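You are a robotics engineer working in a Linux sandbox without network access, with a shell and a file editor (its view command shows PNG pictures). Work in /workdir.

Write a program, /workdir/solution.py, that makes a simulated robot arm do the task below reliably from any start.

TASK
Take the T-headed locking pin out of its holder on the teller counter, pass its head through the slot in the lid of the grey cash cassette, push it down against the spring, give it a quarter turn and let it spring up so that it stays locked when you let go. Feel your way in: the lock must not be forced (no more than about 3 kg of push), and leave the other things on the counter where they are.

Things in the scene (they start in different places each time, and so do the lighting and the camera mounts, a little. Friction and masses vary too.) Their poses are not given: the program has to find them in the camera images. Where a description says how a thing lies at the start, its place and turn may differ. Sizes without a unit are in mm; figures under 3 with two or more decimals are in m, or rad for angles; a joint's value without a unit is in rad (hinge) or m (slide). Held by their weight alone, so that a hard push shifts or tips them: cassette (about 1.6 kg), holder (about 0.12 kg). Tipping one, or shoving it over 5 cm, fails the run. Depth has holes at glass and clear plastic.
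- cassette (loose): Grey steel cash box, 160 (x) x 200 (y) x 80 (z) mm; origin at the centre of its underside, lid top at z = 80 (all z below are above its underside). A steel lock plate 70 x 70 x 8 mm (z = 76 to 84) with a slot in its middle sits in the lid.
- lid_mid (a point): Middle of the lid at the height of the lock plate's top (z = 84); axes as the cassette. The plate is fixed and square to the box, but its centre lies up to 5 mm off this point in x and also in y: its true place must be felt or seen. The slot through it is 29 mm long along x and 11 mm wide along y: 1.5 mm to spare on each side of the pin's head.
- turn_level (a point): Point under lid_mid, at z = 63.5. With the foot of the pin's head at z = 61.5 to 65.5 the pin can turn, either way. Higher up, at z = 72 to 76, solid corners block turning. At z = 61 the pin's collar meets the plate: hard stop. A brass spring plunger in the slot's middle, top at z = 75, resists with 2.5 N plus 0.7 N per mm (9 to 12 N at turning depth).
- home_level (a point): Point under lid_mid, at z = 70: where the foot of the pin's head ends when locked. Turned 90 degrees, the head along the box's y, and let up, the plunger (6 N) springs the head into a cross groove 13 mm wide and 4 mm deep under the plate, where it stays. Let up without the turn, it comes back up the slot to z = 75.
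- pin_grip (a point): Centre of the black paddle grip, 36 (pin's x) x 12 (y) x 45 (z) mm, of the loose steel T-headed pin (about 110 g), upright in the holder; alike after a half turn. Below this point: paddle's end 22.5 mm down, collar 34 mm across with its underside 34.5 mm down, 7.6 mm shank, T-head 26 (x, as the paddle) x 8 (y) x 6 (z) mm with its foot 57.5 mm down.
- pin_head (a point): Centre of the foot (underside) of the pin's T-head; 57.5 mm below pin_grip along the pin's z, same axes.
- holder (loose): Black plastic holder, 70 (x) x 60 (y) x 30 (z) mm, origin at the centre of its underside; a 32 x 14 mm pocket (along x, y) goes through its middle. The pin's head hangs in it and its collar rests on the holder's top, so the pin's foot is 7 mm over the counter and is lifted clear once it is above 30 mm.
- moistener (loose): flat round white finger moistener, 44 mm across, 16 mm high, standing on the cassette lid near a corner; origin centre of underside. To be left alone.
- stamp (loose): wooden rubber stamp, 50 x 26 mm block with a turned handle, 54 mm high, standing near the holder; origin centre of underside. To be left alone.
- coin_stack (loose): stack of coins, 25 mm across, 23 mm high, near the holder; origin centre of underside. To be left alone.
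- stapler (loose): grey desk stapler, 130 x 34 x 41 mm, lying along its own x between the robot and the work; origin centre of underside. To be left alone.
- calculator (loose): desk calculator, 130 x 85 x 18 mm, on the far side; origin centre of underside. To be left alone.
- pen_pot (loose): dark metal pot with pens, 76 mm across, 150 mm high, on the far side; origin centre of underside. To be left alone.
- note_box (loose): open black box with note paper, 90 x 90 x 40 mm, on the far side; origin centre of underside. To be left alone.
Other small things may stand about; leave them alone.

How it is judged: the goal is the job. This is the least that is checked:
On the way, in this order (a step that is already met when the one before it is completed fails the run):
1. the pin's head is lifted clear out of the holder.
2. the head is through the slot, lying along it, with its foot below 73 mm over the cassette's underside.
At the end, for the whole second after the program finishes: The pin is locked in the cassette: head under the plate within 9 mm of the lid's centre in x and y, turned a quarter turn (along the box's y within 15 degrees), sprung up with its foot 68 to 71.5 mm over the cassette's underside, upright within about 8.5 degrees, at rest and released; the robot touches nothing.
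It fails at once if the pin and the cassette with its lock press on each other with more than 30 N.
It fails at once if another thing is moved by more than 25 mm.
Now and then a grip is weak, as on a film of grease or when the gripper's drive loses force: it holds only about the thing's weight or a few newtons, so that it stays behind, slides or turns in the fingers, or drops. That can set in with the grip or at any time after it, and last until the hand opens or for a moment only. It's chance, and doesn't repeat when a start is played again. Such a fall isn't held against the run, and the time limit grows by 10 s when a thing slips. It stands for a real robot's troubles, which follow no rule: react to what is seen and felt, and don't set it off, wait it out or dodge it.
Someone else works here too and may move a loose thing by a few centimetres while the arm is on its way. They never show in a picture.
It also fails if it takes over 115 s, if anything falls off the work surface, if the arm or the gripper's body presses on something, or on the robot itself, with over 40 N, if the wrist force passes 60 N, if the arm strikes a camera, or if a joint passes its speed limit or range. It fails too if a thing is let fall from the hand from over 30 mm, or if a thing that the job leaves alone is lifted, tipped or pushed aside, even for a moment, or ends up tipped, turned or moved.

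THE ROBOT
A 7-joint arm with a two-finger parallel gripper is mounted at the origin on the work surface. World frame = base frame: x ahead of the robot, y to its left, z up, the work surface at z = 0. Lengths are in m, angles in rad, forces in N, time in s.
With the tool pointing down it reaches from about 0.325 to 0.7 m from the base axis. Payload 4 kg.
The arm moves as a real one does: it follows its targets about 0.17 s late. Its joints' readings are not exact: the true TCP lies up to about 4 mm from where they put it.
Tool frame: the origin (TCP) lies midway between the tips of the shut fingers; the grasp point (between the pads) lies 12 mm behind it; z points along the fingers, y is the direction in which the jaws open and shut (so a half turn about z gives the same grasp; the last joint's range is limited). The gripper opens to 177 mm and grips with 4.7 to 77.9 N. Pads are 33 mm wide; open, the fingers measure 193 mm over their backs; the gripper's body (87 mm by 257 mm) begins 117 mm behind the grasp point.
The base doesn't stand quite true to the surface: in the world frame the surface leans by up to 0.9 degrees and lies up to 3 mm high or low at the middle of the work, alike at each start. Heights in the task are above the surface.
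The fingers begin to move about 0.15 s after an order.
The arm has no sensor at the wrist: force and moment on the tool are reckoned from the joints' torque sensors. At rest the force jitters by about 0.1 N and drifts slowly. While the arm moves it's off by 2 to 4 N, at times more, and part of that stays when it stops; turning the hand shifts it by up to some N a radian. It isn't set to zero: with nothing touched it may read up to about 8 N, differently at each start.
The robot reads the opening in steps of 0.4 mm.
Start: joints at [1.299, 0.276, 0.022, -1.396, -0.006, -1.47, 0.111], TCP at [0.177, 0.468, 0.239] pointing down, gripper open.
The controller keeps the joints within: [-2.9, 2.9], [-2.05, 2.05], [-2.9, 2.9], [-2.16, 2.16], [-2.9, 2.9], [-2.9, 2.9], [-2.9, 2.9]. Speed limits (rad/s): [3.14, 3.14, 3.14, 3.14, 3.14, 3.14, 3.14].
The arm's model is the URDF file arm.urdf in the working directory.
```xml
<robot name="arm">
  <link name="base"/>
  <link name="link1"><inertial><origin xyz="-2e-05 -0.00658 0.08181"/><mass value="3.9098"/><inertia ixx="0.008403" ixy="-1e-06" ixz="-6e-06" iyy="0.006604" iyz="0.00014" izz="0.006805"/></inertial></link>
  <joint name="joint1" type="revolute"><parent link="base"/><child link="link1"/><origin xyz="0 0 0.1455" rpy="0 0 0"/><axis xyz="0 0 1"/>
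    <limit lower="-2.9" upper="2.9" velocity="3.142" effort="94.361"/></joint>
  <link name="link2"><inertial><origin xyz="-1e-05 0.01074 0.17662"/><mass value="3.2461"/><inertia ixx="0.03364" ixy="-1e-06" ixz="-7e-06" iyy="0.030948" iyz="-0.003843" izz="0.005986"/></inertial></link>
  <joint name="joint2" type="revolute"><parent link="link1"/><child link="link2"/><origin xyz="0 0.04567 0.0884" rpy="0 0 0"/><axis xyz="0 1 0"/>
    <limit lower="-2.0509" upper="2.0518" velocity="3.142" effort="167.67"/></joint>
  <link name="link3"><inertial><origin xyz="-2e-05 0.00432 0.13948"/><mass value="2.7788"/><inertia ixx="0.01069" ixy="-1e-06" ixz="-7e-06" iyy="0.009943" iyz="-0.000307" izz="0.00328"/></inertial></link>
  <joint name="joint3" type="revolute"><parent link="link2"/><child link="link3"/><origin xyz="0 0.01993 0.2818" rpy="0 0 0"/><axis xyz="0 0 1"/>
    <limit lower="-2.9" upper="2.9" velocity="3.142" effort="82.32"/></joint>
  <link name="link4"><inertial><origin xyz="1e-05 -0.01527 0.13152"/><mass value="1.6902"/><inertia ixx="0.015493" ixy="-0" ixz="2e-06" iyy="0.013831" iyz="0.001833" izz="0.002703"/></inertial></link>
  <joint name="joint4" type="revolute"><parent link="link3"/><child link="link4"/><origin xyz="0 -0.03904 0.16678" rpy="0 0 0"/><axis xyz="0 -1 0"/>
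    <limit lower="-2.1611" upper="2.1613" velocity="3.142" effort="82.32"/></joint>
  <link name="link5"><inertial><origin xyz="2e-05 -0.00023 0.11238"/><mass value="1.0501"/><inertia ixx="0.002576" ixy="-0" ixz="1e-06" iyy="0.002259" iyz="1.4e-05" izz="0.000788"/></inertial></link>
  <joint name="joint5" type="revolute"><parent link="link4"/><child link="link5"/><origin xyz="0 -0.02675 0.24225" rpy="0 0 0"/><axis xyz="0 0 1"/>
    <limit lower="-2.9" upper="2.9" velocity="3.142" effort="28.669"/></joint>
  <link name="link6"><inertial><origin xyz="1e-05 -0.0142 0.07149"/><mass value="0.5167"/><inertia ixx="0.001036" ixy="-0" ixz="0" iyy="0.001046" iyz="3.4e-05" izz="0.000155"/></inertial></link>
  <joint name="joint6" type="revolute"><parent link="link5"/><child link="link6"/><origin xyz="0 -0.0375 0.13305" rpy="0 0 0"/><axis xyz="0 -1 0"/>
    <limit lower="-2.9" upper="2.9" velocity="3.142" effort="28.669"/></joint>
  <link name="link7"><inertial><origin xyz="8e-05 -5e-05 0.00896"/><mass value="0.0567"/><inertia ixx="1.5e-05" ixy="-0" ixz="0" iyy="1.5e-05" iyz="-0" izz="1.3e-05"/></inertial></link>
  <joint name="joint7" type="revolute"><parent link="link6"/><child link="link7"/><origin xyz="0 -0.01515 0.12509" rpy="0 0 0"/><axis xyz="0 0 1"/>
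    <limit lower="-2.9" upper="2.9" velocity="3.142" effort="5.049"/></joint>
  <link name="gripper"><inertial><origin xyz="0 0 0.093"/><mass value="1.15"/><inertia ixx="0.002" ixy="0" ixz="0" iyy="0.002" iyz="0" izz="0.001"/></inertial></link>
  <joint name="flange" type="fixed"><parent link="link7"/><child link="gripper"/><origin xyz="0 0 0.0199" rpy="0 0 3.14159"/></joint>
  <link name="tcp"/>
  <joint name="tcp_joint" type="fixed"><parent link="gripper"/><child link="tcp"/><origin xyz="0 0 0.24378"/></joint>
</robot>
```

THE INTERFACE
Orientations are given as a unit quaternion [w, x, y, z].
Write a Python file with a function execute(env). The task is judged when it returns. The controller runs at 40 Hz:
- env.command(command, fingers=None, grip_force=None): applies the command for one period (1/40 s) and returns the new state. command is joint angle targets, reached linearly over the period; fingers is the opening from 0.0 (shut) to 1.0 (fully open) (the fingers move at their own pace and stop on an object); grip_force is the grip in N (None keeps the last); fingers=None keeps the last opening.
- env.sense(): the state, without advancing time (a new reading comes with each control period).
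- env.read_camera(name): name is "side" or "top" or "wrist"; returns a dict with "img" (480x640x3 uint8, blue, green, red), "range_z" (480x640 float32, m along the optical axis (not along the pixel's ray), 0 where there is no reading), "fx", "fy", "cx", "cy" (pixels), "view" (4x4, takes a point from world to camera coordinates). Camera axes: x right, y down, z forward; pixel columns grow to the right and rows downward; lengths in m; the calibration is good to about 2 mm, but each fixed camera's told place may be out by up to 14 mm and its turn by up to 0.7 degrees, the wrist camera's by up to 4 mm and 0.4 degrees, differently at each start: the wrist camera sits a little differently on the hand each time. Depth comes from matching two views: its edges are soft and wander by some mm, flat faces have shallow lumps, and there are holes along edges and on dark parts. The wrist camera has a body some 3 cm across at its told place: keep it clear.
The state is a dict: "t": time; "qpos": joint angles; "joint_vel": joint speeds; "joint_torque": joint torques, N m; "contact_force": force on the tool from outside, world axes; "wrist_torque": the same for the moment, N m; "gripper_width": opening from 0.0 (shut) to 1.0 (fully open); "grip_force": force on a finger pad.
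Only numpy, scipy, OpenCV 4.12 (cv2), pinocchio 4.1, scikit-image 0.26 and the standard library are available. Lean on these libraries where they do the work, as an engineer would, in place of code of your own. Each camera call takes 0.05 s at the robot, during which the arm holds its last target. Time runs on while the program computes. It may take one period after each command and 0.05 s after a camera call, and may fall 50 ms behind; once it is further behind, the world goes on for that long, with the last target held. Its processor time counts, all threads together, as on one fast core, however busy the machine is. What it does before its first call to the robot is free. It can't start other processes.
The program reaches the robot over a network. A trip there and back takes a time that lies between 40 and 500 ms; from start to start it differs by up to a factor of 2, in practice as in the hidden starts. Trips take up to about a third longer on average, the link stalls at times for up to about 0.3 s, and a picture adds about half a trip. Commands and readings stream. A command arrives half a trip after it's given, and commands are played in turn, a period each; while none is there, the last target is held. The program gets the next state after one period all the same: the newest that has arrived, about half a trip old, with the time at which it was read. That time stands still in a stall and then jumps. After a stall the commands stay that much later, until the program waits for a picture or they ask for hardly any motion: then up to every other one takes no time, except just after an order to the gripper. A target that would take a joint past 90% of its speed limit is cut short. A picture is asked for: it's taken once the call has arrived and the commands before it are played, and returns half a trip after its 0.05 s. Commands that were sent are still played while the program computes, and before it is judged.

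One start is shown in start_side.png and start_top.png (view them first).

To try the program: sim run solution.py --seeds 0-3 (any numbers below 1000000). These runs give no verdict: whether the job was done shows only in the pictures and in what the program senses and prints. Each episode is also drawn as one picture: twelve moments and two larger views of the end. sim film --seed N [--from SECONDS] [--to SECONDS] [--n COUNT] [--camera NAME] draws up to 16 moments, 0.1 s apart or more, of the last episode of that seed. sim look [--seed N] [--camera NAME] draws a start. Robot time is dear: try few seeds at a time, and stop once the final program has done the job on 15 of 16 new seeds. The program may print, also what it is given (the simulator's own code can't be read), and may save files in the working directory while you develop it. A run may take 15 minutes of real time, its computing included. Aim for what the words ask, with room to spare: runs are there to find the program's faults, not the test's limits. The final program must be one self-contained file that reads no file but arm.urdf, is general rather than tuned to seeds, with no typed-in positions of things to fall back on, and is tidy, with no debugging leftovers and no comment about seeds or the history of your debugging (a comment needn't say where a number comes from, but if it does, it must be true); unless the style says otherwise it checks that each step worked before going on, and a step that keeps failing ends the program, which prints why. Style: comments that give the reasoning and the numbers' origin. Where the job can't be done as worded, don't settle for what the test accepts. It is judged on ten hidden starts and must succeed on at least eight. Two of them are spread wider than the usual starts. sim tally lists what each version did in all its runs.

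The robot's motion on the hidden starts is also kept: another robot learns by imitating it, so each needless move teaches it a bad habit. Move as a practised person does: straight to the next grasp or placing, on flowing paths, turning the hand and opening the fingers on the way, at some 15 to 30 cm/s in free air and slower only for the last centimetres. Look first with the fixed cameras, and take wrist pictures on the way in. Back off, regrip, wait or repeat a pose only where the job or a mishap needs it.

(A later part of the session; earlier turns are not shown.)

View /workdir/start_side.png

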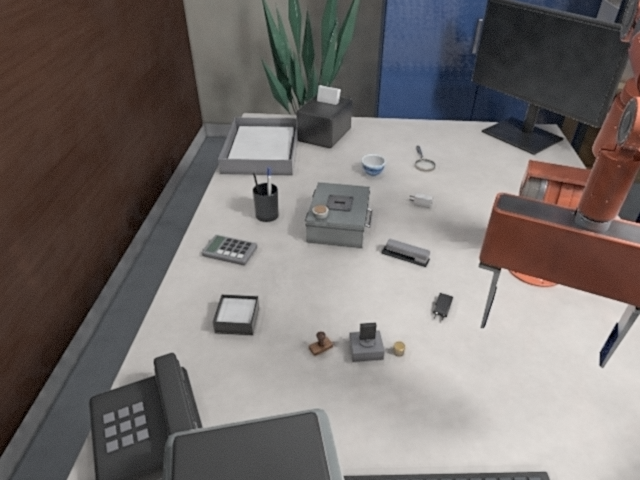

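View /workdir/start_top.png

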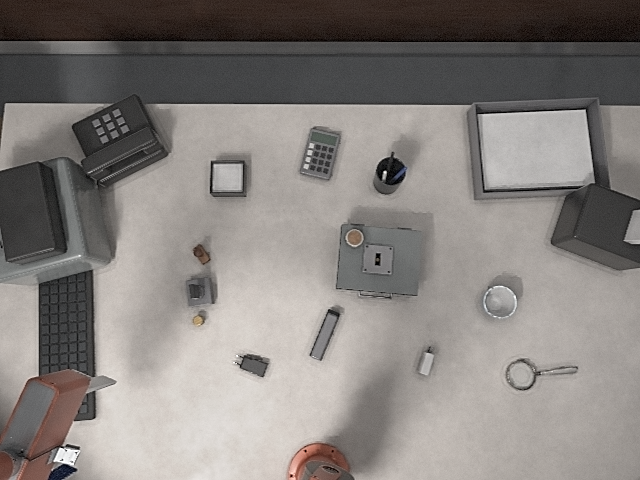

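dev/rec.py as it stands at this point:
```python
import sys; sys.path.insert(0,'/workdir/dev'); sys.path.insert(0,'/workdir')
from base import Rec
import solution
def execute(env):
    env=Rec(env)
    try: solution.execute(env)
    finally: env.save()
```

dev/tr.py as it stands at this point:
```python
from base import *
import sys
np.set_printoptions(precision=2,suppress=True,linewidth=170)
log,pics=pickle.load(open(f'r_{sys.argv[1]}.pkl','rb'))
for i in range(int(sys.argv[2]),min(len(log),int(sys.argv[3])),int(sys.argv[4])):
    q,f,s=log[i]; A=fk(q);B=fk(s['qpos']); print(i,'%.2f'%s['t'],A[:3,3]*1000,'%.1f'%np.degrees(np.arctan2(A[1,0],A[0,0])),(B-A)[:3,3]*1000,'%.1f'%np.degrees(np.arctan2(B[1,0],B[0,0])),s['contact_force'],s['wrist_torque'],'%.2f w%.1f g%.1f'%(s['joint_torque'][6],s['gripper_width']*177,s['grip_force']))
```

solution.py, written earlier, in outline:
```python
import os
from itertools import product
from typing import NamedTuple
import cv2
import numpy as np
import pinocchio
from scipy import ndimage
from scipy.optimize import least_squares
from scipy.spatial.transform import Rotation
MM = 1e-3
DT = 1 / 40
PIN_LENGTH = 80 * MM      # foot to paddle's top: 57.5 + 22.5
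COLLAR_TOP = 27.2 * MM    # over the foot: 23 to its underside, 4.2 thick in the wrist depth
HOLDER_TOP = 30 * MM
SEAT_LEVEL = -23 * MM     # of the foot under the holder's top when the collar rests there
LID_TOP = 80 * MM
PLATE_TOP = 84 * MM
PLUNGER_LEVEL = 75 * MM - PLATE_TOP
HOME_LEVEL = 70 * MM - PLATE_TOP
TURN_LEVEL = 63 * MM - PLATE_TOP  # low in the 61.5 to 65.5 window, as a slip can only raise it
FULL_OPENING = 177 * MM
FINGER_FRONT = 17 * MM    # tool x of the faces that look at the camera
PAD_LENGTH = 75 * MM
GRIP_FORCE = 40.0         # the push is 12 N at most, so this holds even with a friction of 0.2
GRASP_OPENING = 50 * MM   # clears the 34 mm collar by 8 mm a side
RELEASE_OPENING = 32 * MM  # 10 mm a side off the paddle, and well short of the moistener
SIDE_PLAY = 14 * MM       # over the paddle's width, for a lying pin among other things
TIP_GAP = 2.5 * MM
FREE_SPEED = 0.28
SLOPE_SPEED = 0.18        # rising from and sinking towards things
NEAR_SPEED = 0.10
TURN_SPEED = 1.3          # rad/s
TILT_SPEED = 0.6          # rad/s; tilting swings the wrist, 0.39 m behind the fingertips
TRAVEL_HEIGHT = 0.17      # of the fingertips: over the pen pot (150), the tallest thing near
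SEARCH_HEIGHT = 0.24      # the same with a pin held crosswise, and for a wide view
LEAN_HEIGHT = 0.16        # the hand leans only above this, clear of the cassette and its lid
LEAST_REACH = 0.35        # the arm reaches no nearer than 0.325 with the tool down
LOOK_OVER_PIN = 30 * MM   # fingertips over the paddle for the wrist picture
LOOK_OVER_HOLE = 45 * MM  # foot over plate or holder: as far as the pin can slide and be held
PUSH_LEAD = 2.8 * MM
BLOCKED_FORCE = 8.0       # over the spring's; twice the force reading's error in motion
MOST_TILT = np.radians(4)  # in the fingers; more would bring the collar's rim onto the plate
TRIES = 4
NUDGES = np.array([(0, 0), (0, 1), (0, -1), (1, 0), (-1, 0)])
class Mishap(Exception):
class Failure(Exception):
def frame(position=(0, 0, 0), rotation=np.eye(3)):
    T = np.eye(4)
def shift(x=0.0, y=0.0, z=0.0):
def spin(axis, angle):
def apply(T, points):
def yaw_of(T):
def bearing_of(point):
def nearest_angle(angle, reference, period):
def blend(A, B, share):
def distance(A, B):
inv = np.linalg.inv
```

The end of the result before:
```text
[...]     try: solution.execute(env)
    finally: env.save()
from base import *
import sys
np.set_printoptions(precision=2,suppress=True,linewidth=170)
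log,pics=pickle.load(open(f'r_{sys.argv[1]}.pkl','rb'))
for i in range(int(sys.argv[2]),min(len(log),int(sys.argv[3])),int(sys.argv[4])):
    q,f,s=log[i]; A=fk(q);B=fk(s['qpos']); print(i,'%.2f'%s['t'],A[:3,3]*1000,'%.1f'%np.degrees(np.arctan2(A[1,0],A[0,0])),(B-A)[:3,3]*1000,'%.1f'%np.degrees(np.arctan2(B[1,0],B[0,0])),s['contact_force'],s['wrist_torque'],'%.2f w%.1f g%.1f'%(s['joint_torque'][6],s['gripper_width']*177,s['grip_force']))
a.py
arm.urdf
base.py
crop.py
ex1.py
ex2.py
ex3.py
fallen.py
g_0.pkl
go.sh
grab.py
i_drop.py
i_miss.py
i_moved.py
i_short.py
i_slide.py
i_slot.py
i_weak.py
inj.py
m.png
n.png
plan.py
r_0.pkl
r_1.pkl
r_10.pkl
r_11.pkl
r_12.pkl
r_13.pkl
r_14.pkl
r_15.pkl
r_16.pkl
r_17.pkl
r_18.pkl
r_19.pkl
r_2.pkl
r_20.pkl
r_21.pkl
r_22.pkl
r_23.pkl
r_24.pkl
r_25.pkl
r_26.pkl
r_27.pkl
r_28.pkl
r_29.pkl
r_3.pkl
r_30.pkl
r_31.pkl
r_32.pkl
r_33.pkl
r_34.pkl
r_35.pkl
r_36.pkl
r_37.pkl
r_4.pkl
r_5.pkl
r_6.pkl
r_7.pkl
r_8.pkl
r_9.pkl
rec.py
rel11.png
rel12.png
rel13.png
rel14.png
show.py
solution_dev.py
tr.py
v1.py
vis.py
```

```bash
cd /workdir && sim run dev/rec.py --seeds 116 2>&1 | head -12; cat dev/base.py dev/show.py; ls -t dev/r_*.pkl | head -1
```

```text
seed 116: ran (25.21 s, 0.3 s of it while the program computed)
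  peaks (forces smoothed over 0.04 s; joint_speed as a share of its limit): {'wrist_N': 8.95, 'joint_speed': 0.41}
  printed:
      5.0 s  pin seen 14 mm from where it was expected
      7.4 s  pin gripped
      8.8 s  the pin slipped out of the fingers
      9.7 s  pin seen 2 mm from where it was expected
     11.9 s  pin gripped
     14.9 s  lock plate seen 5 mm from where it was expected
     19.4 s  head through the slot, foot at 63.5 mm
     23.6 s  pin let go: foot at 69.4 mm, turned 90 degrees, paddle 3.0 mm off the slot's middle
     23.6 s  locked
import numpy as np, cv2, pinocchio as pin, pickle, time
from scipy import ndimage
DT=1/40
model=pin.buildModelFromUrdf('/workdir/arm.urdf'); data=model.createData(); TCP=model.getFrameId('tcp')
def fk(q):
    pin.framesForwardKinematics(model,data,np.asarray(q,float)); return data.oMf[TCP].homogeneous.copy()
def down(yaw):
    c,s=np.cos(yaw),np.sin(yaw); return np.array([[c,s,0],[s,-c,0],[0,0,-1.]])
def ik(p,R,q):
    q=q.copy()
    for _ in range(20):
        T=fk(q); e=np.r_[p-T[:3,3],pin.log3(R@T[:3,:3].T)]
        if np.abs(e).max()<1e-6: break
        J=pin.computeFrameJacobian(model,data,q,TCP,pin.LOCAL_WORLD_ALIGNED); J[:,2]=0
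        q+=J.T@np.linalg.solve(J@J.T+1e-6*np.eye(6),e)
    return q
def cloud(c):
    z=c['range_z'];v,u=np.mgrid[:480,:640]
    P=np.stack([(u-c['cx'])/c['fx']*z,(v-c['cy'])/c['fy']*z,z],-1);T=np.linalg.inv(c['view']);W=P@T[:3,:3].T+T[:3,3]
    W[z==0]=np.nan
    return W
def plane(P):
    P=P[np.isfinite(P[:,2])]; P=P[np.abs(P[:,2])<0.035]
    A=np.c_[P[:,:2],np.ones(len(P))]; k=np.array([0,0,np.median(P[:,2])])
    for tol in (.015,.008,.005,.004):
        m=np.abs(A@k-P[:,2])<tol; k=np.linalg.lstsq(A[m],P[m,2],rcond=None)[0]
    return k
def coarse(c):
    W=cloud(c); P=W.reshape(-1,3); P=P[(P[:,0]>.2)&(P[:,0]<.85)&(np.abs(P[:,1])<.5)]
    k=plane(P[::7]); h=W[...,2]-W[...,0]*k[0]-W[...,1]*k[1]-k[2]
    r=np.hypot(W[...,0],W[...,1]); ok=(r>.25)&(r<.85)&(W[...,0]>.1)
    L,n=ndimage.label(ndimage.binary_closing(ok&(h>.066)&(h<.11)))
    out={}
    for i in range(1,n+1):
        m=(L==i)&np.isfinite(h)
        if m.sum()<500: continue
        (x,y),(a,b),ang=cv2.minAreaRect(W[m][:,:2].astype('f4'))
        if a>b: a,b,ang=b,a,ang+90
        if abs(a-.16)<.02 and abs(b-.2)<.02: out['box']=(x,y,np.radians((ang+90)%180-90))
    L,n=ndimage.label(ndimage.binary_closing(ok&(h>.018)))
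    for i in range(1,n+1):
        m=(L==i)&np.isfinite(h)
        if m.sum()<200: continue
        (x,y),(a,b),ang=cv2.minAreaRect(W[m][:,:2].astype('f4'))
        if a<b: a,b,ang=b,a,ang+90
        if abs(a-.07)<.02 and abs(b-.06)<.02 and .06<h[m].max()<.1:
            Q=W[m&(h>.06)][:,:2]; w,v=np.linalg.eigh(np.cov(Q.T)); out['pin']=(*Q.mean(0),np.arctan(v[1,1]/v[0,1])); print(a,b,ang,len(Q))
    return out
class Rec:
    def __init__(s,env): s.env=env; s.log=[]; s.pics=[]
    def command(s,q,fingers=None,grip_force=None):
        st=s.env.command(q,fingers=fingers,grip_force=grip_force); s.log.append((np.array(q),fingers,st)); return st
    def sense(s): return s.env.sense()
    def read_camera(s,n):
        c=s.env.read_camera(n); s.pics.append((n,len(s.log),s.env.sense(),c)); return c
    def save(s):
        import os
        k=len([f for f in os.listdir('/workdir/dev') if f.startswith('r_')])
        pickle.dump((s.log,s.pics),open(f'/workdir/dev/r_{k}.pkl','wb')); print('saved',k)
from base import *
import sys
rows=[]
for k in sys.argv[1:]:
    log,pics=pickle.load(open(f'r_{k}.pkl','rb'))
    I=[c['img'] for n,_,_,c in pics if n=='wrist']
    while len(I)%3: I.append(I[0]*0)
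    for i in range(0,len(I),3): rows.append(np.hstack(I[i:i+3]))
cv2.imwrite('m.png',np.vstack(rows))
dev/r_38.pkl
```

```bash
cd /workdir/dev && python3 - <<'EOF'
import sys; sys.path.insert(0,'/workdir')
from base import *
import solution as S
np.set_printoptions(precision=2,suppress=True,linewidth=170)
log,pics=pickle.load(open('r_38.pkl','rb'))
mount=np.linalg.inv(fk(pics[0][2]['qpos']))@np.linalg.inv(pics[0][3]['view'])
print(mount)
pin_,plate=S.survey(S.Picture(pics[1][3]))
for n,i,st,c in pics[2:]:
    p=S.Picture(c); tool=p.pose@np.linalg.inv(mount)
    try: e=S.camera_error(p.cloud(tool),st['gripper_width']*.177)
    except Exception as ex: e=np.zeros(3); print(ex)
    p.pose=tool@S.shift(*-e)@mount
    f=S.find_upright_pin(p,pin_,.007,.004)
    print(n,i,e*1000,tool[:3,3]*1000,None if f is None else (f[:3,3]*1000,np.degrees(S.yaw_of(f)),(np.linalg.inv(p.counter())@f)[2,3]*1000, (np.linalg.inv(tool)@f)[:3,3]*1000))
I=cv2.imread('/workdir/pics/film_59_116.png')
a=cv2.resize(I[830:1010,150:390],None,fx=3,fy=3,interpolation=cv2.INTER_CUBIC)
import glob
f=sorted(glob.glob('/workdir/pics/film_*_116.png'));print(f)
tiles=[cv2.resize(I[r*225+70:r*225+135,c*300+110:c*300+190],(240,180),interpolation=cv2.INTER_CUBIC) for r in range(3) for c in range(4)]
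b=np.vstack([np.hstack(tiles[i*4:i*4+4]) for i in range(3)])
cv2.imwrite('n.png',np.hstack([a,b]))
EOF
python3 tr.py 38 150 330 6; python3 show.py 38
```

View /workdir/dev/n.png

```text
[[-0.   -0.98 -0.2   0.07]
 [ 1.   -0.    0.    0.01]
 [-0.   -0.2   0.98 -0.22]
 [ 0.    0.    0.    1.  ]]
wrist 141 [ 4.03 -1.27  1.53] [ 585.63 -159.27  119.35] (array([ 599.45, -169.8 ,    9.69]), np.float64(4.791980433143083), np.float64(6.693758070468903), array([ 14.4 ,   9.99, 109.64]))
the fingers are not where the wrist camera should see them
wrist 306 [0. 0. 0.] [ 599.7  -170.32  119.47] (array([ 601.39, -168.11,    7.96]), np.float64(4.296914346681054), np.float64(6.565064191818237), array([  2.29,  -1.7 , 111.5 ]))
the fingers are not where the wrist camera should see them
wrist 490 [0. 0. 0.] [602.8  196.9  165.05] (array([625.09, 203.36,   5.63]), np.float64(-62.095944167465326), np.float64(4.1330382227897635), array([ 23.05,   3.94, 159.39]))
the fingers are not where the wrist camera should see them
wrist 646 [0. 0. 0.] [599.88 200.25  96.25] None
wrist 796 [ 3.95 -1.32  0.49] [600.68 198.87 178.03] None
['/workdir/pics/film_59_116.png', '/workdir/pics/film_60_116.png']
150 5.28 [ 591.1  -164.23  111.48] -0.8 [-3.26  3.03  5.62] -2.9 [ 0.21 -0.64 -0.43] [0.04 0.05 0.02] 0.13 w50.1 g0.0
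156 5.44 [ 597.18 -168.32  100.28] 3.1 [-9.46  6.7  16.76] -3.0 [ 0.21 -0.69 -0.24] [0.04 0.08 0.03] 0.12 w50.1 g0.0
162 5.48 [ 599.65 -169.98   86.73] 4.7 [-11.93   8.29  30.26] -3.0 [ 0.28 -0.74 -0.16] [0.05 0.07 0.03] 0.03 w50.1 g0.0
168 5.75 [ 599.69 -170.     72.2 ] 4.8 [-9.69  6.45 39.38] -0.7 [ 0.28 -0.54 -0.99] [0.03 0.08 0.03] -0.09 w50.1 g0.0
174 5.83 [ 599.63 -169.96   57.62] 4.8 [-7.45  5.18 50.74] 0.3 [-0.55 -0.73 -2.5 ] [ 0.04 -0.07  0.02] -0.09 w50.1 g0.0
180 6.03 [ 599.59 -169.93   44.59] 4.8 [-5.13  2.43 59.56] 2.0 [-2.07 -1.11 -1.14] [ 0.14 -0.02  0.04] -0.10 w50.1 g0.0
186 6.20 [ 599.57 -169.91   39.58] 4.8 [ 0.55 -0.29 53.17] 4.1 [-0.1  -1.12 -1.9 ] [ 0.06 -0.07  0.03] -0.12 w50.1 g0.0
192 6.33 [ 599.57 -169.91   39.41] 4.8 [ 2.47 -0.78 41.75] 4.6 [ 0.15  0.58 -2.02] [-0.04  0.03 -0.  ] -0.15 w50.1 g0.0
198 6.48 [ 599.57 -169.91   39.41] 4.8 [ 1.27 -0.33 25.8 ] 4.8 [-0.55 -0.08 -2.11] [ 0.01 -0.04  0.  ] -0.15 w50.1 g0.0
204 6.62 [ 599.57 -169.91   39.41] 4.8 [ 0.58  0.02 12.32] 4.8 [ 1.13 -0.42 -2.13] [0.04 0.11 0.03] -0.07 w50.1 g0.0
210 6.80 [ 599.57 -169.91   39.41] 4.8 [0.12 0.26 2.32] 4.8 [ 1.86 -0.16 -2.04] [0.01 0.17 0.03] -0.01 w50.1 g0.0
216 6.91 [ 599.57 -169.91   39.41] 4.8 [0.21 0.26 0.72] 4.8 [ 1.54 -0.3  -1.76] [0.02 0.13 0.04] 0.02 w50.1 g0.0
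222 7.10 [ 599.57 -169.91   39.41] 4.8 [0.19 0.09 0.23] 4.8 [ 1.48 -0.21 -1.55] [0.01 0.13 0.04] 0.14 w50.1 g0.0
228 7.25 [ 599.57 -169.91   39.41] 4.8 [0.12 0.08 0.11] 4.8 [ 1.39 -0.15 -1.62] [0.02 0.13 0.04] 0.19 w37.8 g0.0
234 7.38 [ 599.57 -169.91   39.41] 4.8 [0.08 0.07 0.06] 4.8 [ 1.56 -0.22 -1.66] [0.02 0.13 0.03] 0.17 w13.8 g0.0
240 7.54 [ 599.58 -169.92   40.31] 4.8 [ 0.07 -0.02 -0.85] 4.8 [ 1.34 -0.13 -1.55] [0.   0.13 0.03] 0.20 w12.0 g40.0
246 7.69 [ 599.61 -169.94   50.15] 4.8 [  0.05   0.02 -10.68] 4.8 [ 1.35  0.03 -1.39] [0.04 0.13 0.03] 0.17 w12.0 g4.0
252 7.84 [ 599.68 -170.     70.27] 4.8 [ -0.04   0.08 -30.81] 4.8 [ 1.44  0.03 -1.39] [0.03 0.13 0.02] 0.21 w12.0 g3.7
258 7.97 [ 599.73 -170.03   82.4 ] 4.8 [ -0.14   0.12 -42.93] 4.8 [ 2.19 -0.16 -1.91] [-0.02  0.    0.03] 0.23 w12.0 g3.7
264 8.14 [ 599.73 -170.04   84.01] 4.8 [ -3.14   0.59 -37.52] 4.8 [ 0.92  0.29 -3.34] [0.02 0.09 0.01] 0.11 w12.0 g3.7
270 8.29 [ 599.74 -170.05   86.84] 4.8 [ -0.79  -0.15 -19.96] 4.8 [-0.39 -0.5  -2.53] [ 0.12 -0.08  0.01] -0.02 w12.0 g3.7
276 8.45 [ 599.8  -170.1   103.61] 4.8 [ -0.07  -0.38 -23.38] 4.8 [-0.55  0.5  -3.01] [ 0.02 -0.1  -0.02] -0.18 w12.0 g3.7
282 8.55 [ 599.85 -170.14  118.09] 4.8 [ -0.28  -0.34 -35.38] 4.8 [-0.27  0.27 -3.19] [-0.01 -0.08 -0.02] -0.18 w12.0 g3.7
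288 8.75 [ 599.86 -170.14  119.7 ] 4.8 [ -0.72  -0.17 -31.36] 4.8 [ 0.31 -0.12 -3.35] [-0.04  0.02 -0.  ] -0.16 w9.1 g0.0
294 8.88 [ 599.86 -170.14  119.7 ] 4.8 [  0.19  -0.34 -18.2 ] 4.8 [-0.04 -1.17 -3.05] [ 0.12 -0.09  0.04] -0.07 w0.7 g0.0
300 9.04 [ 599.86 -170.14  119.7 ] 4.8 [ 0.4  -0.37 -4.9 ] 4.8 [-1.29 -0.91 -2.42] [ 0.09 -0.17  0.02] -0.16 w0.4 g0.0
306 9.72 [ 599.86 -170.14  119.7 ] 4.8 [-0.11 -0.18 -0.16] 4.8 [-0.39 -1.16 -3.47] [ 0.12 -0.1   0.03] -0.13 w49.8 g0.0
312 9.85 [ 599.63 -170.13  117.19] 4.7 [ 0.16 -0.2   2.54] 4.8 [-0.4  -1.03 -3.47] [ 0.11 -0.1   0.03] -0.14 w50.1 g0.0
318 10.03 [ 598.64 -170.1   106.09] 4.5 [ 1.16 -0.22 13.66] 4.8 [-0.39 -0.94 -3.44] [ 0.11 -0.09  0.02] -0.13 w50.1 g0.0
324 10.19 [ 597.87 -170.06   91.46] 4.3 [ 1.92 -0.28 28.3 ] 4.8 [-0.4  -0.83 -3.27] [ 0.11 -0.1   0.03] -0.14 w50.1 g0.0
numpy/_core/fromnumeric.py:3860: RuntimeWarning: Mean of empty slice.
  return _methods._mean(a, axis=axis, dtype=dtype,
numpy/_core/_methods.py:144: RuntimeWarning: invalid value encountered in divide
  ret = ret.dtype.type(ret / rcount)
```

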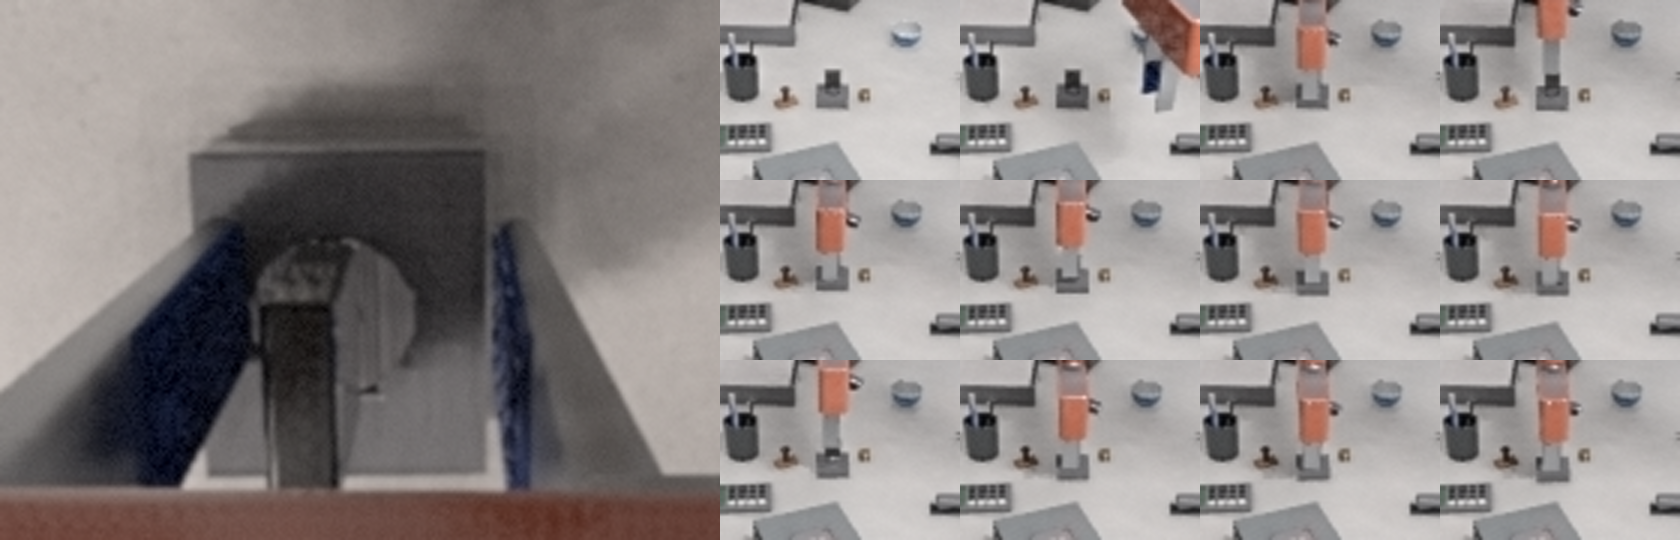

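```bash
cd /workdir/dev && cat > cam.py <<'EOF'
import sys; sys.path.insert(0,'/workdir')
from base import *
import solution as S, warnings
warnings.simplefilter('ignore')
np.set_printoptions(precision=2,suppress=True,linewidth=170)
def views(ks):
    for k in ks:
        log,pics=pickle.load(open(f'r_{k}.pkl','rb'))
        if len(pics)<3 or pics[0][0]!='wrist' or pics[0][1]>0: continue
        mount=np.linalg.inv(fk(pics[0][2]['qpos']))@np.linalg.inv(pics[0][3]['view'])
        for n,i,st,c in pics[1:]:
            if n!='wrist' or st['gripper_width']*177<28: continue
            p=S.Picture(c); tool=p.pose@np.linalg.inv(mount)
            yield k,i,p,p.cloud(tool),st['gripper_width']*.177,c
if __name__=='__main__':
    MM=1e-3
    for k,i,p,points,opening,c in views(range(39)):
        x, y, z = points[(points[..., 2] < -0.02) & (points[..., 2] > -0.12)].T
        inner = (z < -.075 - 7 * MM) & (x < 10 * MM)
        a,b=np.median(y[inner & (y > 0)]) , np.median(y[inner & (y < 0)])
        ey=(a+b)/2
        out = np.abs(y - ey) - opening / 2
        m=(x > 10 * MM) & (out > 4.5 * MM) & (out < 6.5 * MM)
        pe = ((np.abs(z + .075) < 7 * MM) & (np.abs(x) < 10 * MM) & (y < 0)& (out > 1 * MM) & (out < 2.2 * MM))
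        print(k,i,'open %.1f seen-open %.2f'%(opening*1e3,(a-b-opening)*1e3),'x %.2f (%d) y %.2f z %.2f (%d)'%(np.median(x[m])*1e3-17,m.sum(),ey*1e3,np.median(z[pe])*1e3+75,pe.sum()),np.percentile(z[pe],[10,25,75,90])*1e3+75 if pe.any() else '')
EOF
python3 cam.py
```

View /workdir/dev/m.png

```text
2 132 open 49.4 seen-open 6.34 x 0.57 (1011) y 0.79 z -1.65 (199) [-2.76 -2.27 -0.7   0.41]
2 200 open 49.4 seen-open 6.46 x 0.60 (1035) y 0.83 z -1.37 (230) [-2.58 -1.99  0.02  1.53]
2 1115 open 30.1 seen-open 22.50 x -3.87 (20) y 9.36 z nan (0) 
3 88 open 50.1 seen-open 5.91 x 3.26 (986) y 1.70 z 2.65 (148) [1.29 1.94 3.6  4.76]
3 120 open 50.1 seen-open 5.86 x 3.28 (977) y 1.63 z 2.34 (143) [0.59 1.68 3.11 4.77]
3 163 open 50.1 seen-open 25.04 x -1.75 (65) y 11.12 z nan (0) 
3 218 open 50.1 seen-open 5.58 x 3.31 (990) y 1.57 z 2.18 (131) [0.98 1.6  2.75 4.25]
4 143 open 50.1 seen-open 5.67 x 1.31 (945) y 0.78 z 3.24 (146) [1.91 2.73 3.89 4.42]
4 175 open 50.1 seen-open 5.37 x 1.31 (957) y 0.78 z 2.76 (164) [-1.34  1.82  3.57  4.3 ]
4 218 open 50.1 seen-open 5.29 x 1.37 (952) y 0.92 z 3.13 (141) [1.41 2.45 3.82 4.45]
4 274 open 50.1 seen-open 5.70 x 1.28 (944) y 0.84 z 3.11 (149) [1.63 2.57 3.66 4.29]
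5 99 open 50.1 seen-open 5.93 x 0.22 (986) y -0.42 z -0.75 (189) [-1.8  -1.33 -0.27  0.65]
5 131 open 50.1 seen-open 5.90 x 0.32 (977) y -0.42 z -0.90 (165) [-2.05 -1.54 -0.41 -0.01]
5 174 open 50.1 seen-open 5.94 x 0.28 (975) y -0.54 z -0.94 (170) [-1.88 -1.38 -0.54 -0.14]
5 229 open 50.1 seen-open 6.11 x 0.26 (988) y -0.42 z -0.98 (179) [-1.86 -1.37 -0.4   0.28]
6 151 open 50.1 seen-open 5.81 x -0.08 (978) y 1.92 z -2.04 (235) [-3.24 -2.73 -1.13  0.56]
6 760 open 32.0 seen-open 5.91 x 0.01 (1011) y 2.00 z -2.16 (202) [-3.28 -2.71 -1.3  -0.71]
7 141 open 50.1 seen-open 5.48 x 1.32 (965) y 0.79 z 2.98 (141) [1.53 2.28 3.62 4.16]
7 754 open 32.0 seen-open 30.86 x -0.03 (13) y 13.33 z nan (0) 
8 98 open 50.1 seen-open 5.92 x 0.37 (990) y -0.61 z -1.19 (194) [-2.68 -1.85 -0.57 -0.03]
8 726 open 32.0 seen-open 24.94 x nan (0) y 9.06 z nan (0) 
9 153 open 50.1 seen-open 5.35 x -0.44 (1006) y -0.83 z -1.08 (253) [-5.15 -1.98 -0.39  0.19]
10 87 open 50.1 seen-open 6.19 x 3.27 (967) y 1.65 z 3.22 (154) [1.47 2.41 4.17 5.34]
10 755 open 32.0 seen-open 18.46 x -1.36 (291) y 8.11 z -6.50 (2) [-6.5 -6.5 -6.5 -6.5]
11 112 open 50.1 seen-open 5.55 x 0.52 (1007) y 2.17 z -0.82 (216) [-1.96 -1.41  0.12  1.24]
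11 346 open 70.1 seen-open 5.70 x 0.54 (992) y 2.31 z -1.35 (209) [-3.18 -2.07 -0.75 -0.02]
12 92 open 50.1 seen-open 5.36 x 1.62 (992) y 0.49 z -2.81 (194) [-3.87 -3.43 -2.16 -0.88]
12 364 open 70.1 seen-open 5.64 x 1.71 (975) y 0.44 z -3.09 (172) [-4.33 -3.67 -2.62 -2.21]
13 141 open 50.1 seen-open 6.03 x -1.66 (1026) y -1.56 z 2.58 (222) [1.27 1.83 3.46 4.5 ]
13 403 open 70.1 seen-open 5.60 x -1.71 (1031) y -1.86 z 1.85 (222) [-0.39  1.17  2.44  3.29]
14 141 open 50.1 seen-open 5.97 x -2.79 (1096) y 1.63 z 2.13 (174) [1.27 1.72 2.55 3.15]
14 430 open 70.1 seen-open 5.99 x -2.77 (1031) y 1.59 z 2.52 (229) [1.32 1.81 3.35 4.98]
15 141 open 50.1 seen-open 5.92 x -2.85 (1100) y 1.54 z 2.09 (181) [1.05 1.63 2.54 2.95]
15 426 open 50.1 seen-open 5.88 x -2.76 (1104) y 1.61 z 2.30 (190) [1.22 1.7  2.86 3.47]
15 464 open 50.1 seen-open 5.99 x -2.82 (1082) y 1.51 z 2.12 (166) [1.13 1.62 2.69 3.06]
15 510 open 50.1 seen-open 5.88 x -2.74 (1078) y 1.61 z 2.25 (185) [1.32 1.68 2.72 3.26]
15 530 open 50.1 seen-open 6.00 x -2.75 (1085) y 1.64 z 2.41 (198) [1.08 1.81 2.81 3.64]
15 550 open 50.1 seen-open 5.88 x -2.72 (1090) y 1.50 z 2.37 (182) [1.26 1.78 2.73 3.25]
15 570 open 50.1 seen-open 5.69 x -2.75 (1095) y 1.57 z 1.98 (197) [0.43 1.32 2.51 2.98]
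15 623 open 50.1 seen-open 5.85 x -2.76 (1092) y 1.55 z 2.07 (197) [0.63 1.46 2.58 2.98]
15 662 open 50.1 seen-open 5.79 x -2.78 (1077) y 1.61 z 2.22 (195) [1.12 1.8  2.77 3.33]
15 725 open 50.1 seen-open 6.12 x -2.80 (1114) y 1.53 z 2.04 (188) [0.91 1.51 2.51 2.86]
15 782 open 50.1 seen-open 5.84 x -2.84 (1087) y 1.65 z 2.31 (185) [1.31 1.8  2.77 3.27]
16 92 open 50.1 seen-open 5.54 x 1.63 (1006) y 0.59 z -2.90 (201) [-4.   -3.44 -1.83 -0.88]
16 368 open 50.1 seen-open 5.37 x 1.67 (1014) y 0.50 z -2.73 (191) [-3.86 -3.32 -1.99 -1.04]
16 489 open 50.1 seen-open 5.17 x 1.71 (962) y 0.43 z -3.12 (201) [-4.96 -3.82 -2.34 -1.33]
16 878 open 50.1 seen-open 5.19 x 70.90 (2176) y 0.38 z -3.16 (171) [-4.54 -3.84 -2.76 -2.33]
16 1057 open 50.1 seen-open 5.45 x 1.68 (1008) y 0.53 z -2.83 (177) [-4.04 -3.42 -2.26 -1.41]
16 1381 open 35.6 seen-open 20.32 x -2.65 (69) y 7.70 z -6.41 (4) [-6.45 -6.45 -6.38 -6.38]
16 1767 open 50.1 seen-open 5.25 x 1.71 (1013) y 0.48 z -3.06 (178) [-3.96 -3.46 -2.39 -1.72]
16 2278 open 32.0 seen-open 16.64 x -1.72 (707) y 5.68 z nan (0) 
17 141 open 50.1 seen-open 5.92 x -2.85 (1100) y 1.54 z 2.09 (181) [1.05 1.63 2.54 2.95]
17 426 open 50.1 seen-open 5.88 x -2.76 (1104) y 1.61 z 2.30 (191) [1.23 1.7  2.86 3.47]
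17 464 open 50.1 seen-open 5.96 x -2.76 (1088) y 1.60 z 1.95 (182) [1.09 1.49 2.69 3.19]
17 524 open 50.1 seen-open 5.94 x -2.83 (1095) y 1.55 z 2.43 (181) [1.42 1.79 2.88 3.23]
17 562 open 50.1 seen-open 5.81 x -2.72 (1098) y 1.56 z 2.17 (180) [1.01 1.66 2.69 3.19]
17 616 open 50.1 seen-open 5.85 x -2.79 (1072) y 1.73 z 2.37 (178) [1.44 1.83 2.86 3.4 ]
17 690 open 50.1 seen-open 6.00 x -2.77 (1103) y 1.64 z 2.30 (183) [1.39 1.81 2.82 3.65]
18 141 open 50.1 seen-open 5.92 x -2.85 (1100) y 1.54 z 2.09 (181) [1.05 1.63 2.54 2.95]
18 426 open 50.1 seen-open 5.88 x -2.76 (1104) y 1.61 z 2.30 (191) [1.23 1.7  2.86 3.47]
18 464 open 50.1 seen-open 5.84 x -2.77 (1086) y 1.52 z 2.01 (191) [0.81 1.51 2.63 3.1 ]
18 524 open 50.1 seen-open 6.06 x -2.80 (1117) y 1.62 z 2.29 (192) [0.92 1.69 2.8  3.4 ]
18 562 open 50.1 seen-open 5.65 x -2.79 (1076) y 1.58 z 2.29 (187) [1.14 1.65 2.76 3.36]
18 616 open 50.1 seen-open 5.92 x -2.77 (1109) y 1.55 z 2.31 (172) [1.34 1.71 2.76 3.22]
18 752 open 50.1 seen-open 5.90 x -2.73 (1088) y 1.55 z 2.30 (187) [1.31 1.84 2.7  3.3 ]
18 1008 open 35.2 seen-open 15.15 x -3.85 (628) y 6.17 z -6.63 (5) [-6.7  -6.7  -6.63 -6.63]
18 1110 open 35.2 seen-open 6.06 x -2.85 (1057) y 1.72 z 2.16 (170) [1.33 1.72 2.64 3.23]
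18 1205 open 35.2 seen-open 6.43 x -2.83 (1057) y 1.77 z 2.18 (167) [1.31 1.68 2.66 3.17]
18 1303 open 35.2 seen-open 6.18 x -2.85 (1048) y 1.72 z 2.12 (185) [1.18 1.71 2.75 3.28]
19 106 open 50.1 seen-open 5.66 x 0.26 (1018) y 2.79 z -1.76 (197) [-2.95 -2.27 -1.31 -0.78]
20 96 open 50.1 seen-open 5.58 x -1.24 (1022) y 1.69 z -0.80 (219) [-2.22 -1.44 -0.11  1.08]
20 599 open 32.0 seen-open 17.78 x -4.26 (376) y 7.62 z nan (0) 
21 153 open 50.1 seen-open 5.82 x 1.03 (968) y -2.90 z -2.82 (197) [-3.78 -3.36 -2.04 -1.2 ]
21 311 open 50.1 seen-open 4.20 x 1.05 (924) y -2.86 z -3.98 (204) [-6.   -4.93 -3.16 -2.7 ]
21 854 open 32.0 seen-open 20.91 x -3.59 (42) y 4.65 z nan (0) 
22 78 open 50.1 seen-open 5.41 x -1.63 (1030) y -0.09 z -2.22 (197) [-3.4  -2.86 -1.72 -1.14]
22 678 open 32.0 seen-open 15.33 x -3.30 (692) y 4.54 z nan (0) 
23 141 open 50.1 seen-open 5.97 x -2.79 (1096) y 1.63 z 2.12 (175) [1.26 1.71 2.55 3.15]
23 427 open 50.1 seen-open 5.88 x -2.75 (1106) y 1.61 z 2.37 (190) [1.3  1.84 2.91 3.47]
23 465 open 50.1 seen-open 5.76 x -2.72 (1097) y 1.55 z 2.19 (193) [0.67 1.51 2.56 3.04]
23 525 open 50.1 seen-open 5.96 x -2.78 (1056) y 1.65 z 2.44 (202) [1.37 1.78 3.11 3.97]
23 563 open 50.1 seen-open 6.09 x -2.74 (1085) y 1.66 z 2.35 (192) [1.1  1.75 3.02 3.52]
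23 617 open 50.1 seen-open 6.29 x -2.80 (1098) y 1.60 z 2.34 (176) [1.29 1.75 2.82 3.31]
23 752 open 50.1 seen-open 5.85 x -2.81 (1122) y 1.65 z 2.15 (184) [1.14 1.62 2.66 3.13]
23 1062 open 35.6 seen-open 6.05 x -2.90 (1055) y 1.73 z 2.18 (188) [1.04 1.58 2.64 3.37]
23 1177 open 35.6 seen-open 6.07 x -2.78 (1024) y 1.75 z 2.12 (185) [0.97 1.72 2.56 3.1 ]
23 1291 open 35.6 seen-open 6.36 x -2.86 (1073) y 1.98 z 2.49 (193) [1.56 1.95 3.41 4.33]
23 1407 open 35.6 seen-open 15.44 x -3.98 (577) y 6.51 z nan (0) 
24 106 open 50.1 seen-open 5.66 x 0.26 (1018) y 2.79 z -1.76 (197) [-2.95 -2.27 -1.31 -0.78]
24 256 open 50.1 seen-open 5.42 x 0.24 (999) y 2.68 z -1.98 (197) [-3.34 -2.46 -1.46 -0.83]
24 702 open 32.0 seen-open 16.92 x -2.68 (542) y 8.30 z nan (0) 
25 97 open 50.1 seen-open 5.65 x -1.71 (1036) y 1.33 z -3.20 (192) [-4.24 -3.63 -2.71 -2.09]
25 554 open 32.0 seen-open 5.44 x -1.80 (1043) y 1.27 z -2.94 (211) [-3.99 -3.49 -2.12 -1.1 ]
26 95 open 50.1 seen-open 5.27 x -0.16 (1023) y -1.37 z -0.59 (219) [-2.51 -1.19 -0.02  0.94]
26 532 open 32.0 seen-open 31.88 x nan (0) y 11.93 z nan (0) 
27 115 open 50.1 seen-open 5.94 x 0.47 (1030) y 1.01 z -0.98 (214) [-2.29 -1.78  0.03  1.3 ]
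27 585 open 32.0 seen-open 32.13 x -4.84 (7) y 13.96 z nan (0) 
28 141 open 50.1 seen-open 5.67 x 2.64 (941) y -0.13 z -2.28 (181) [-3.6  -2.91 -1.46 -0.23]
28 661 open 32.0 seen-open 18.16 x -2.11 (514) y 6.03 z nan (0) 
29 141 open 50.1 seen-open 5.92 x -2.85 (1100) y 1.54 z 2.09 (181) [1.05 1.63 2.54 2.95]
29 426 open 50.1 seen-open 5.88 x -2.76 (1104) y 1.61 z 2.30 (191) [1.23 1.7  2.86 3.47]
29 464 open 50.1 seen-open 6.13 x -2.77 (1107) y 1.58 z 2.15 (181) [1.31 1.66 2.77 3.29]
29 524 open 50.1 seen-open 6.00 x -2.81 (1075) y 1.60 z 2.33 (192) [1.15 1.78 2.79 3.31]
29 562 open 50.1 seen-open 5.85 x -2.78 (1070) y 1.60 z 2.23 (196) [1.2  1.68 2.84 3.65]
29 616 open 50.1 seen-open 6.33 x -2.81 (1111) y 1.62 z 2.35 (180) [1.43 1.93 2.89 3.44]
29 749 open 50.1 seen-open 5.87 x -2.71 (1088) y 1.47 z 2.15 (178) [0.98 1.63 2.52 2.98]
29 1065 open 35.6 seen-open 17.81 x -5.29 (289) y 7.59 z nan (0) 
29 1181 open 35.6 seen-open 16.44 x -4.60 (533) y 6.98 z nan (0) 
29 1298 open 35.6 seen-open 16.69 x -4.98 (450) y 7.09 z nan (0) 
29 1412 open 35.6 seen-open 17.38 x -5.01 (382) y 7.48 z nan (0) 
30 153 open 50.1 seen-open 5.48 x 1.67 (983) y 0.81 z -0.50 (179) [-1.88 -1.3   0.11  1.27]
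30 408 open 50.1 seen-open 5.65 x 1.69 (1003) y 0.84 z -1.16 (200) [-4.38 -2.17 -0.63 -0.06]
30 566 open 50.1 seen-open 5.61 x 1.66 (995) y 0.75 z -0.84 (174) [-2.16 -1.53 -0.08  0.96]
30 858 open 35.6 seen-open 20.95 x -2.10 (140) y 8.27 z nan (0) 
30 1241 open 50.1 seen-open 5.47 x 1.67 (995) y 0.81 z -0.72 (178) [-1.81 -1.28 -0.03  0.63]
30 1736 open 32.0 seen-open 26.93 x -5.71 (6) y 11.21 z nan (0) 
31 106 open 50.1 seen-open 5.52 x -0.64 (1016) y 1.12 z 1.51 (225) [0.11 0.82 2.4  3.52]
31 343 open 50.1 seen-open 5.38 x -0.75 (1011) y 1.06 z 1.45 (221) [0.25 0.8  2.27 3.44]
31 450 open 50.1 seen-open 5.51 x -0.76 (1018) y 1.11 z 1.62 (215) [0.31 0.89 2.37 3.12]
31 844 open 50.1 seen-open 5.79 x -0.73 (1017) y 1.28 z 1.75 (233) [0.39 1.   2.71 4.15]
31 1040 open 50.1 seen-open 5.39 x -0.75 (1041) y 1.26 z 1.58 (227) [0.31 0.91 2.85 4.13]
31 1316 open 50.1 seen-open 5.63 x -0.69 (1026) y 1.24 z 1.75 (239) [0.4  0.95 2.67 4.13]
31 1494 open 50.1 seen-open 5.51 x -0.73 (1059) y 1.22 z 1.29 (199) [0.35 0.87 1.96 2.68]
31 1862 open 35.2 seen-open 19.47 x -4.33 (104) y 7.60 z nan (0) 
31 2255 open 50.1 seen-open 5.52 x -0.67 (1016) y 1.18 z 1.77 (236) [0.27 0.97 2.54 4.15]
31 2723 open 32.0 seen-open 6.17 x -0.97 (1054) y 1.23 z 1.13 (192) [-0.01  0.66  1.71  2.54]
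32 150 open 50.1 seen-open 5.43 x -0.65 (998) y 0.98 z -3.43 (193) [-4.77 -4.06 -2.95 -2.6 ]
32 490 open 50.1 seen-open 5.43 x -0.57 (977) y 0.96 z -3.47 (211) [-4.97 -4.23 -3.05 -2.57]
32 965 open 32.0 seen-open 16.41 x -3.52 (566) y 6.51 z nan (0) 
33 94 open 50.1 seen-open 4.93 x 3.72 (943) y -2.37 z 1.09 (126) [-0.32  0.36  1.67  2.88]
33 502 open 32.0 seen-open 34.50 x -2.83 (19) y 12.21 z nan (0) 
33 560 open 50.1 seen-open 5.37 x 3.74 (944) y -2.46 z 1.14 (123) [-0.52  0.34  1.6   2.24]
33 618 open 50.1 seen-open 25.66 x -4.54 (19) y 7.82 z nan (0) 
33 956 open 32.0 seen-open 41.50 x -0.19 (31) y 15.66 z nan (0) 
34 140 open 50.1 seen-open 5.39 x -1.37 (1044) y -1.83 z -0.53 (206) [-1.68 -1.1   0.1   0.81]
34 589 open 32.0 seen-open 24.69 x nan (0) y 7.64 z nan (0) 
34 648 open 50.1 seen-open 5.35 x -1.36 (1034) y -1.68 z -0.35 (212) [-1.21 -0.79  0.3   1.4 ]
34 708 open 50.1 seen-open 5.43 x -1.41 (1018) y -1.72 z -0.29 (198) [-1.23 -0.81  0.23  0.96]
34 937 open 32.0 seen-open 18.13 x -4.40 (353) y 4.21 z nan (0) 
35 141 open 50.1 seen-open 5.97 x -2.79 (1096) y 1.63 z 2.12 (175) [1.26 1.71 2.55 3.15]
35 427 open 50.1 seen-open 5.88 x -2.75 (1106) y 1.61 z 2.37 (190) [1.3  1.84 2.91 3.47]
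35 465 open 50.1 seen-open 6.10 x -2.74 (1068) y 1.53 z 2.17 (173) [1.22 1.69 2.56 2.9 ]
35 525 open 50.1 seen-open 5.90 x -2.83 (1075) y 1.62 z 2.07 (194) [0.81 1.57 2.48 3.01]
35 563 open 50.1 seen-open 5.79 x -2.71 (1088) y 1.55 z 2.11 (184) [1.01 1.46 2.68 3.43]
35 617 open 50.1 seen-open 6.00 x -2.71 (1105) y 1.62 z 2.36 (183) [1.35 1.85 2.97 3.61]
35 750 open 50.1 seen-open 5.98 x -2.74 (1088) y 1.62 z 2.17 (179) [1.16 1.71 2.6  3.1 ]
35 1064 open 35.6 seen-open 5.67 x -2.78 (1067) y 1.69 z 2.14 (172) [1.06 1.58 2.58 3.22]
35 1415 open 50.1 seen-open 6.12 x -2.82 (1098) y 1.74 z 2.22 (178) [1.23 1.75 2.65 3.35]
35 1949 open 32.0 seen-open 22.94 x -6.13 (12) y 10.25 z nan (0) 
36 157 open 50.1 seen-open 5.89 x -2.73 (1086) y -0.23 z -0.18 (220) [-1.26 -0.78  0.55  2.62]
36 186 open 50.1 seen-open 5.81 x -2.78 (1054) y -0.20 z -0.26 (203) [-1.42 -0.93  0.32  1.25]
36 220 open 50.1 seen-open 5.67 x -2.78 (1054) y -0.25 z -0.41 (210) [-1.52 -1.05  0.05  0.95]
36 725 open 32.0 seen-open 15.28 x -4.23 (563) y 4.53 z nan (0) 
37 108 open 50.1 seen-open 5.46 x 0.66 (981) y 2.98 z 1.55 (165) [-0.26  0.72  1.97  2.6 ]
37 135 open 50.1 seen-open 5.70 x 0.59 (1011) y 3.04 z 1.45 (162) [0.55 0.98 2.04 2.49]
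37 626 open 32.0 seen-open 18.17 x -2.77 (408) y 9.05 z nan (0) 
38 141 open 50.1 seen-open 5.11 x 4.03 (965) y -1.27 z 1.53 (161) [-0.14  0.57  2.74  4.79]
38 306 open 49.8 seen-open -2.20 x 3.76 (531) y -1.43 z nan (0) 
38 796 open 32.0 seen-open 6.30 x 3.95 (957) y -1.32 z 0.49 (115) [-0.44  0.1   1.05  1.53]
```

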